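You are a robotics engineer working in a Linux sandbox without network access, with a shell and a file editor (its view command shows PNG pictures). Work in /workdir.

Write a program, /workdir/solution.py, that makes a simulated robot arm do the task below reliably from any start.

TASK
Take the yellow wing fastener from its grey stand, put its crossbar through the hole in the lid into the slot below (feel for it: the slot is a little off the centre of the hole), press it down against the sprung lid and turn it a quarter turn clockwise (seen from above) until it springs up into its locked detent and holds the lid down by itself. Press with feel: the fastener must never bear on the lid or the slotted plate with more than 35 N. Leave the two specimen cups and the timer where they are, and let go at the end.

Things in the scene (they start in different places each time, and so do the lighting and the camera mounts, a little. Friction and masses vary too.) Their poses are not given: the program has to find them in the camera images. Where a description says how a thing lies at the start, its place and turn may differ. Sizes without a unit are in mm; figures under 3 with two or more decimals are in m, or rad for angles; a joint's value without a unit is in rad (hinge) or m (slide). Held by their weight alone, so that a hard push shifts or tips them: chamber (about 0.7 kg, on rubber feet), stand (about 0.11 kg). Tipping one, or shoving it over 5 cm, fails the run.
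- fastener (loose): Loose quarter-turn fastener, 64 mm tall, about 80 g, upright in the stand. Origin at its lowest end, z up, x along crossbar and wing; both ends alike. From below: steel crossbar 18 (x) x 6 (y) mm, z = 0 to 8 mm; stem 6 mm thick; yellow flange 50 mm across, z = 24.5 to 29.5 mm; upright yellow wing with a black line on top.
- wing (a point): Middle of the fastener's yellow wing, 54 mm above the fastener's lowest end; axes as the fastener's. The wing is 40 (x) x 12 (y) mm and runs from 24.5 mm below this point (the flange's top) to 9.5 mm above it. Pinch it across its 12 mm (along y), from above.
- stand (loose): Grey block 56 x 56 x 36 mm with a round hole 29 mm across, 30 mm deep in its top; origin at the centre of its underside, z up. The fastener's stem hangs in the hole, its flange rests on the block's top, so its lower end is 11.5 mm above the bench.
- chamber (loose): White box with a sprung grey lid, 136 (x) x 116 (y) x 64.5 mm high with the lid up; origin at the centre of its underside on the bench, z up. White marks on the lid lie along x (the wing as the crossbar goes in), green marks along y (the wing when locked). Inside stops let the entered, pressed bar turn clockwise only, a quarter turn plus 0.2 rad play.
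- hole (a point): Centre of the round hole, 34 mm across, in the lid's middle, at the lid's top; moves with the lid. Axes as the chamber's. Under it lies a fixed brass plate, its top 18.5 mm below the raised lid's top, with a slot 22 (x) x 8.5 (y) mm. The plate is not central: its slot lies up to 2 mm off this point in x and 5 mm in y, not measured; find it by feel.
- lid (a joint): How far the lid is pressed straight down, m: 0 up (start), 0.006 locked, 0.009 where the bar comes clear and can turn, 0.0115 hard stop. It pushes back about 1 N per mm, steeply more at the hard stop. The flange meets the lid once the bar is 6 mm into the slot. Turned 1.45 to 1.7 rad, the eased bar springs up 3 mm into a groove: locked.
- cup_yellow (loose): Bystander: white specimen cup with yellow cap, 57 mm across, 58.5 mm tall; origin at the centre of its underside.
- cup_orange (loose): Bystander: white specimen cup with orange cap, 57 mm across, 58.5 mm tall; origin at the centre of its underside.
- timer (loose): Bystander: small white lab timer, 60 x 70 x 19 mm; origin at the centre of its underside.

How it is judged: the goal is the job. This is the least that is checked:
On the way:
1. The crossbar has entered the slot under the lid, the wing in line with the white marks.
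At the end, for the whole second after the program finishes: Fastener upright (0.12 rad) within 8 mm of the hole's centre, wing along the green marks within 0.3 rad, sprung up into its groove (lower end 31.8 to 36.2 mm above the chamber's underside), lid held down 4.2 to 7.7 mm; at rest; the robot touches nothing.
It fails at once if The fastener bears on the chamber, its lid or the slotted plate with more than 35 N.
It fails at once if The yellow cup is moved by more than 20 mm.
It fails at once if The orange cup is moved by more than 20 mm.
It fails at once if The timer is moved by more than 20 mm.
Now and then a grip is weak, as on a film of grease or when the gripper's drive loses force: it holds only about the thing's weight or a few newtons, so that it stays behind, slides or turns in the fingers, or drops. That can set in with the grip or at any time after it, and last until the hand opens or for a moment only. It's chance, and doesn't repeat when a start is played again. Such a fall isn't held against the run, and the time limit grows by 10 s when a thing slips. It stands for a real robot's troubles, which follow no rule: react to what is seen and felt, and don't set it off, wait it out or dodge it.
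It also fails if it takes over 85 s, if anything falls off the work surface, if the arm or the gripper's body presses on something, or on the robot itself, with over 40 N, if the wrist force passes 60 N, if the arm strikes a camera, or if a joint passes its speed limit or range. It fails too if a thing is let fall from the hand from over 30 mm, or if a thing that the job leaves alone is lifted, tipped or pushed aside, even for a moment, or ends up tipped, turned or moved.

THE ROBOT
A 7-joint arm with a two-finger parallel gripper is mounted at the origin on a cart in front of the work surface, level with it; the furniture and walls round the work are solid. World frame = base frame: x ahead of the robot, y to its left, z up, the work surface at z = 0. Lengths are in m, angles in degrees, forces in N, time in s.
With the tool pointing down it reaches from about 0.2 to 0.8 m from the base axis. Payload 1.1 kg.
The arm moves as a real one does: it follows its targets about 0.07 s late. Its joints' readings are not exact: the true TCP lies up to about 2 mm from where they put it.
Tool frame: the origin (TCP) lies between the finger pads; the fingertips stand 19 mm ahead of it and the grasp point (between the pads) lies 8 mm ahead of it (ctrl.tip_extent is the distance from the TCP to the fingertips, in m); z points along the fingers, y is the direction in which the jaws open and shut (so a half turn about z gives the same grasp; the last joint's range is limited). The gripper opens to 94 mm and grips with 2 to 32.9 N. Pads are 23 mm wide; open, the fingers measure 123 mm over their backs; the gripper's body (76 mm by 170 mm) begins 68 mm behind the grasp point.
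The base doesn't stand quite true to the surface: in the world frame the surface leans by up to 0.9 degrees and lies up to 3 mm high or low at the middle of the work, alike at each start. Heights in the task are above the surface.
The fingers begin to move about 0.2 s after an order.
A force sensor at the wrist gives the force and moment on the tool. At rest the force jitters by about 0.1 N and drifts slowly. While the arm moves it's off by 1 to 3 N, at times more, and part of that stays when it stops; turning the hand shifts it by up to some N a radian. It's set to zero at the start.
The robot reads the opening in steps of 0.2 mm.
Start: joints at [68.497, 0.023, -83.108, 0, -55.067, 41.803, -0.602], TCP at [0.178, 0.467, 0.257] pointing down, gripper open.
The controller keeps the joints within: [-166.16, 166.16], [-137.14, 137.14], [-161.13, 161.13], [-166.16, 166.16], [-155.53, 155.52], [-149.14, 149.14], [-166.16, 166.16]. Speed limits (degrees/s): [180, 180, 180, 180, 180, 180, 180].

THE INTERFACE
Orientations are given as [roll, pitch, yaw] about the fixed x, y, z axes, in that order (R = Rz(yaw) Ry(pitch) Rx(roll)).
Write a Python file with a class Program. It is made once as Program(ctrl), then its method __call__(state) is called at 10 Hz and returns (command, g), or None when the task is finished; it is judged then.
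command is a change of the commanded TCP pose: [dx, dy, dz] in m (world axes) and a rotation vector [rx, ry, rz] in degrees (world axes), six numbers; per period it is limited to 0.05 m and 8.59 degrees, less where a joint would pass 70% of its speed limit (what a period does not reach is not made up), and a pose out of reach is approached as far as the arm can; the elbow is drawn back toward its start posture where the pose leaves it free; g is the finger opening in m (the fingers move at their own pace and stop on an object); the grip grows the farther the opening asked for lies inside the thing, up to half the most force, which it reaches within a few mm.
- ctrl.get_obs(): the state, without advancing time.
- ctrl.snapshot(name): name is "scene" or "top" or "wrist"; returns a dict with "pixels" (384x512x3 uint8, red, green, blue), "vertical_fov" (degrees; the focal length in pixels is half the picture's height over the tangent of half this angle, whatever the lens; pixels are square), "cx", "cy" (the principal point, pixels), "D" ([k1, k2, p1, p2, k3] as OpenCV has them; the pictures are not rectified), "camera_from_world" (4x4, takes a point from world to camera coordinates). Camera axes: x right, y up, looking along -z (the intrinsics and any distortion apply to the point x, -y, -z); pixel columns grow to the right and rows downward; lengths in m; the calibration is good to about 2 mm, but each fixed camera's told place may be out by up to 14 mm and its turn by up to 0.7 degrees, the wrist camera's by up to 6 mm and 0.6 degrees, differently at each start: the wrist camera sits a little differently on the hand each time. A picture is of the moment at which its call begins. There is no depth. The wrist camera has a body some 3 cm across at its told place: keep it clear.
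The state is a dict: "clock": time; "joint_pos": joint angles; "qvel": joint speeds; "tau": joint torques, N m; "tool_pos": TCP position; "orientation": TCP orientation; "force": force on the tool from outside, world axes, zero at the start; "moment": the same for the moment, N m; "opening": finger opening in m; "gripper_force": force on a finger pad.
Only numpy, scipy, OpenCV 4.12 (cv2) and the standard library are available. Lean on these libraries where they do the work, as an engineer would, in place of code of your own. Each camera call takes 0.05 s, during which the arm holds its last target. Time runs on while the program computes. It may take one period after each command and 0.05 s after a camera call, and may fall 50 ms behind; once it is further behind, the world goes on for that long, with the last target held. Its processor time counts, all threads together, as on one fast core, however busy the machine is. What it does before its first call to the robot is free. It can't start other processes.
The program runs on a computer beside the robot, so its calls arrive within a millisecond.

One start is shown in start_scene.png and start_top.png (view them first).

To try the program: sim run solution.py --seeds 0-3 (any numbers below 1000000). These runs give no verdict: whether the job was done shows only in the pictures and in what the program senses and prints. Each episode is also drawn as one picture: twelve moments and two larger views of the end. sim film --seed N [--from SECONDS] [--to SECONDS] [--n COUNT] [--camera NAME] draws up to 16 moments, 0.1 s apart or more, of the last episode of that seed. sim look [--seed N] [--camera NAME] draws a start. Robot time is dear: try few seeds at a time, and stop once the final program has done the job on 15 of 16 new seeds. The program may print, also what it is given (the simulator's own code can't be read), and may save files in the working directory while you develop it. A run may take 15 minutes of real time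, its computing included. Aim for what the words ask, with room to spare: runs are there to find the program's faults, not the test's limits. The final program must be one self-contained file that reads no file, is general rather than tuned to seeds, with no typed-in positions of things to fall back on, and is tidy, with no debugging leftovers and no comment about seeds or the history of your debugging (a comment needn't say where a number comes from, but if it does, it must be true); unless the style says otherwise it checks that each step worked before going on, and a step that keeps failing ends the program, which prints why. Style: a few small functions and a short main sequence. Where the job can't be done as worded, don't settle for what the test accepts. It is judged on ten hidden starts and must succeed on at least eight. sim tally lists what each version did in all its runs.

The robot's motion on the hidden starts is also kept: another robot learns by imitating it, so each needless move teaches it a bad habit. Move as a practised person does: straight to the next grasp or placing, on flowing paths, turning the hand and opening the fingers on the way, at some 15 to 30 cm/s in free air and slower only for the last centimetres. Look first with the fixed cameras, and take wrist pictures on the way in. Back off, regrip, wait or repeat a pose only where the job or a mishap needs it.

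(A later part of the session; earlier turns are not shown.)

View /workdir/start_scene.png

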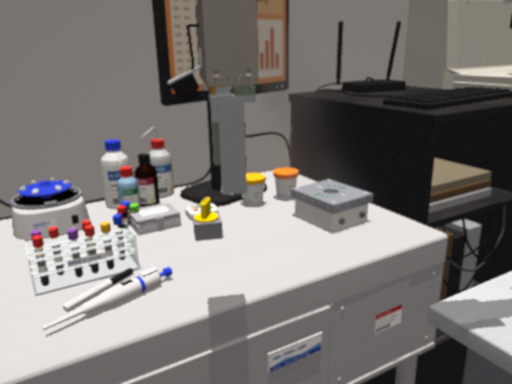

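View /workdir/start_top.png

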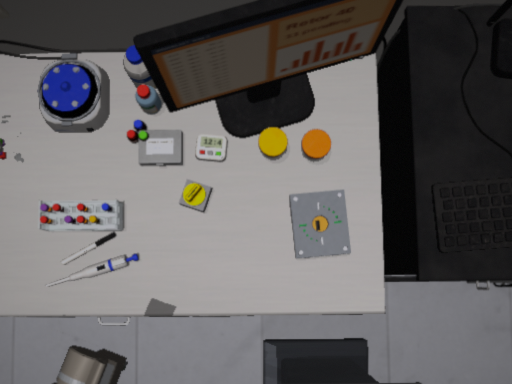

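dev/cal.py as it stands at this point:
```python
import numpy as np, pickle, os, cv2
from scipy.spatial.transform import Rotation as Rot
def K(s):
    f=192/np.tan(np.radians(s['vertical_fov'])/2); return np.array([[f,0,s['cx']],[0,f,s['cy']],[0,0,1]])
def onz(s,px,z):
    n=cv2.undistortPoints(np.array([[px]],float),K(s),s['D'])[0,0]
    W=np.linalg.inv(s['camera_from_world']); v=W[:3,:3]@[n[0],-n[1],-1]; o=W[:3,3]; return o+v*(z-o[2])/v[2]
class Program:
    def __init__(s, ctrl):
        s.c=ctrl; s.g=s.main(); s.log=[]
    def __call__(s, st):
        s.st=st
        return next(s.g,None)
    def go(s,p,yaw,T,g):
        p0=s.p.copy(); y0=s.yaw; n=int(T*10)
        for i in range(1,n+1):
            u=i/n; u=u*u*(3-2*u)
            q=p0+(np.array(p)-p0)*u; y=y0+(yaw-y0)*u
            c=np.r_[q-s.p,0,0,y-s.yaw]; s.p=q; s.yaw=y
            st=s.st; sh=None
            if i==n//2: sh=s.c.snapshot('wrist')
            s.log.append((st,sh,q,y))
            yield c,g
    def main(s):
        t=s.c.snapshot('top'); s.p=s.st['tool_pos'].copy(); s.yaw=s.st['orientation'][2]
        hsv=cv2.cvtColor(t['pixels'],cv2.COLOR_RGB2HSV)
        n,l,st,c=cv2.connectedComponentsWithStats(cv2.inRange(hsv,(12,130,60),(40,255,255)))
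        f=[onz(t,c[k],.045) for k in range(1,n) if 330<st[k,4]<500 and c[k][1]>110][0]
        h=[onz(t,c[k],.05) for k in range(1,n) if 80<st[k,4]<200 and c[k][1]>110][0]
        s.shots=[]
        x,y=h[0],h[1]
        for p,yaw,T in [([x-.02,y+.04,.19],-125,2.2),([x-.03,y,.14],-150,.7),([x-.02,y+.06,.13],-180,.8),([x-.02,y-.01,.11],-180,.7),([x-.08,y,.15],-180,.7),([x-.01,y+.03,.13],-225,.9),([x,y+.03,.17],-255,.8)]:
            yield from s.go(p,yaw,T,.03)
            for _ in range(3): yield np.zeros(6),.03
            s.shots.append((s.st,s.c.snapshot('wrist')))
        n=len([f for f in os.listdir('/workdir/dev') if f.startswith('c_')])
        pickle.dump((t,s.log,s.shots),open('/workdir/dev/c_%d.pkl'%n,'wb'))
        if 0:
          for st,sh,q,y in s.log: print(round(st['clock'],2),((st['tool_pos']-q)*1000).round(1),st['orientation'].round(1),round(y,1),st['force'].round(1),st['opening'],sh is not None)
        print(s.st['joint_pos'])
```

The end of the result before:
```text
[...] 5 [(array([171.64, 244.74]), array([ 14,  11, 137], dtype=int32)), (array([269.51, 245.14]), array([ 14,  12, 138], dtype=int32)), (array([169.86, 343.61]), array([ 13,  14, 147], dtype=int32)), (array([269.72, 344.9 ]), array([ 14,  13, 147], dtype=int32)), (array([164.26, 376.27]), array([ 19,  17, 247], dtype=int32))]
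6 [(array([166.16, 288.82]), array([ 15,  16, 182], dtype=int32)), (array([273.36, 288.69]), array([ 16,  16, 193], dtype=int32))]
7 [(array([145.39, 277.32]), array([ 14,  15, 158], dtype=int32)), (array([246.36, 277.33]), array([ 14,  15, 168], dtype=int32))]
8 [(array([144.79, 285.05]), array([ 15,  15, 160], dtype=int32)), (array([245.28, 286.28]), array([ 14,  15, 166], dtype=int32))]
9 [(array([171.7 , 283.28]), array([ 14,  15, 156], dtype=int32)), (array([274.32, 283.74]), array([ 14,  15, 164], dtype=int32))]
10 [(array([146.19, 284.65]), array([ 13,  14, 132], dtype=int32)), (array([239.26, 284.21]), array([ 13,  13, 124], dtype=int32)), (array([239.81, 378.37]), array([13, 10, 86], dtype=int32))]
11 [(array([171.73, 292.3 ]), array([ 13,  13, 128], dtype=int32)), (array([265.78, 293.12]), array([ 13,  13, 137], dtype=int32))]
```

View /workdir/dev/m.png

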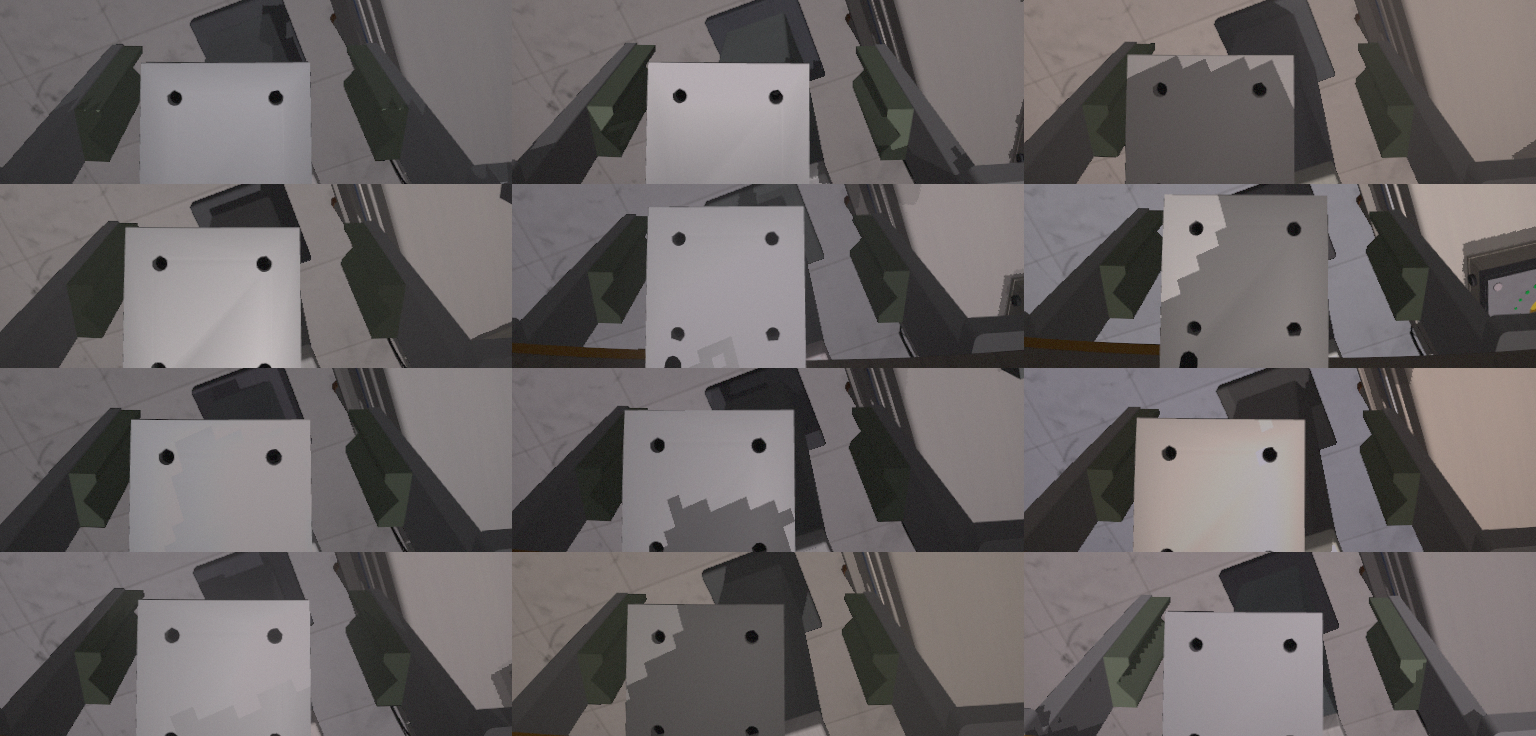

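```bash
cd /workdir; sed -i "s#'/workdir/dev/c_%d.pkl'%n#'/workdir/dev/c_%d.pkl'%int(t['pixels'].sum()%100000)#" dev/cal.py; sim run dev/cal.py --seeds 0,1,5 | grep -v '^ *\[\|e+0'; cat > dev/m4.py <<'E'
import pickle,cv2,numpy as np,glob
rows=[]
for f in sorted(glob.glob('dev/c_*.pkl')):
    t,log,shots=pickle.load(open(f,'rb'))
    rows.append(np.vstack([cv2.resize(s['pixels'][:,:,::-1],None,fx=.7,fy=.7) for _,s in shots]))
cv2.imwrite('dev/m.png',np.hstack(rows))
E
python3 dev/m4.py
```

View /workdir/dev/m.png

```text
seed 0: ran (10.95 s)
  peaks (forces smoothed over 0.04 s; joint_speed as a share of its limit): {'wrist_N': 2.17, 'joint_speed': 0.44}
  printed:
seed 1: ran (10.95 s)
  peaks (forces smoothed over 0.04 s; joint_speed as a share of its limit): {'wrist_N': 1.94, 'joint_speed': 0.44}
  printed:
seed 5: ran (10.95 s)
  peaks (forces smoothed over 0.04 s; joint_speed as a share of its limit): {'wrist_N': 1.36, 'joint_speed': 0.41}
  printed:
seed 0 drawn, picture: /workdir/pics/film_17_0.png
seed 1 drawn, picture: /workdir/pics/film_17_1.png
seed 5 drawn, picture: /workdir/pics/film_17_5.png
3 run
```

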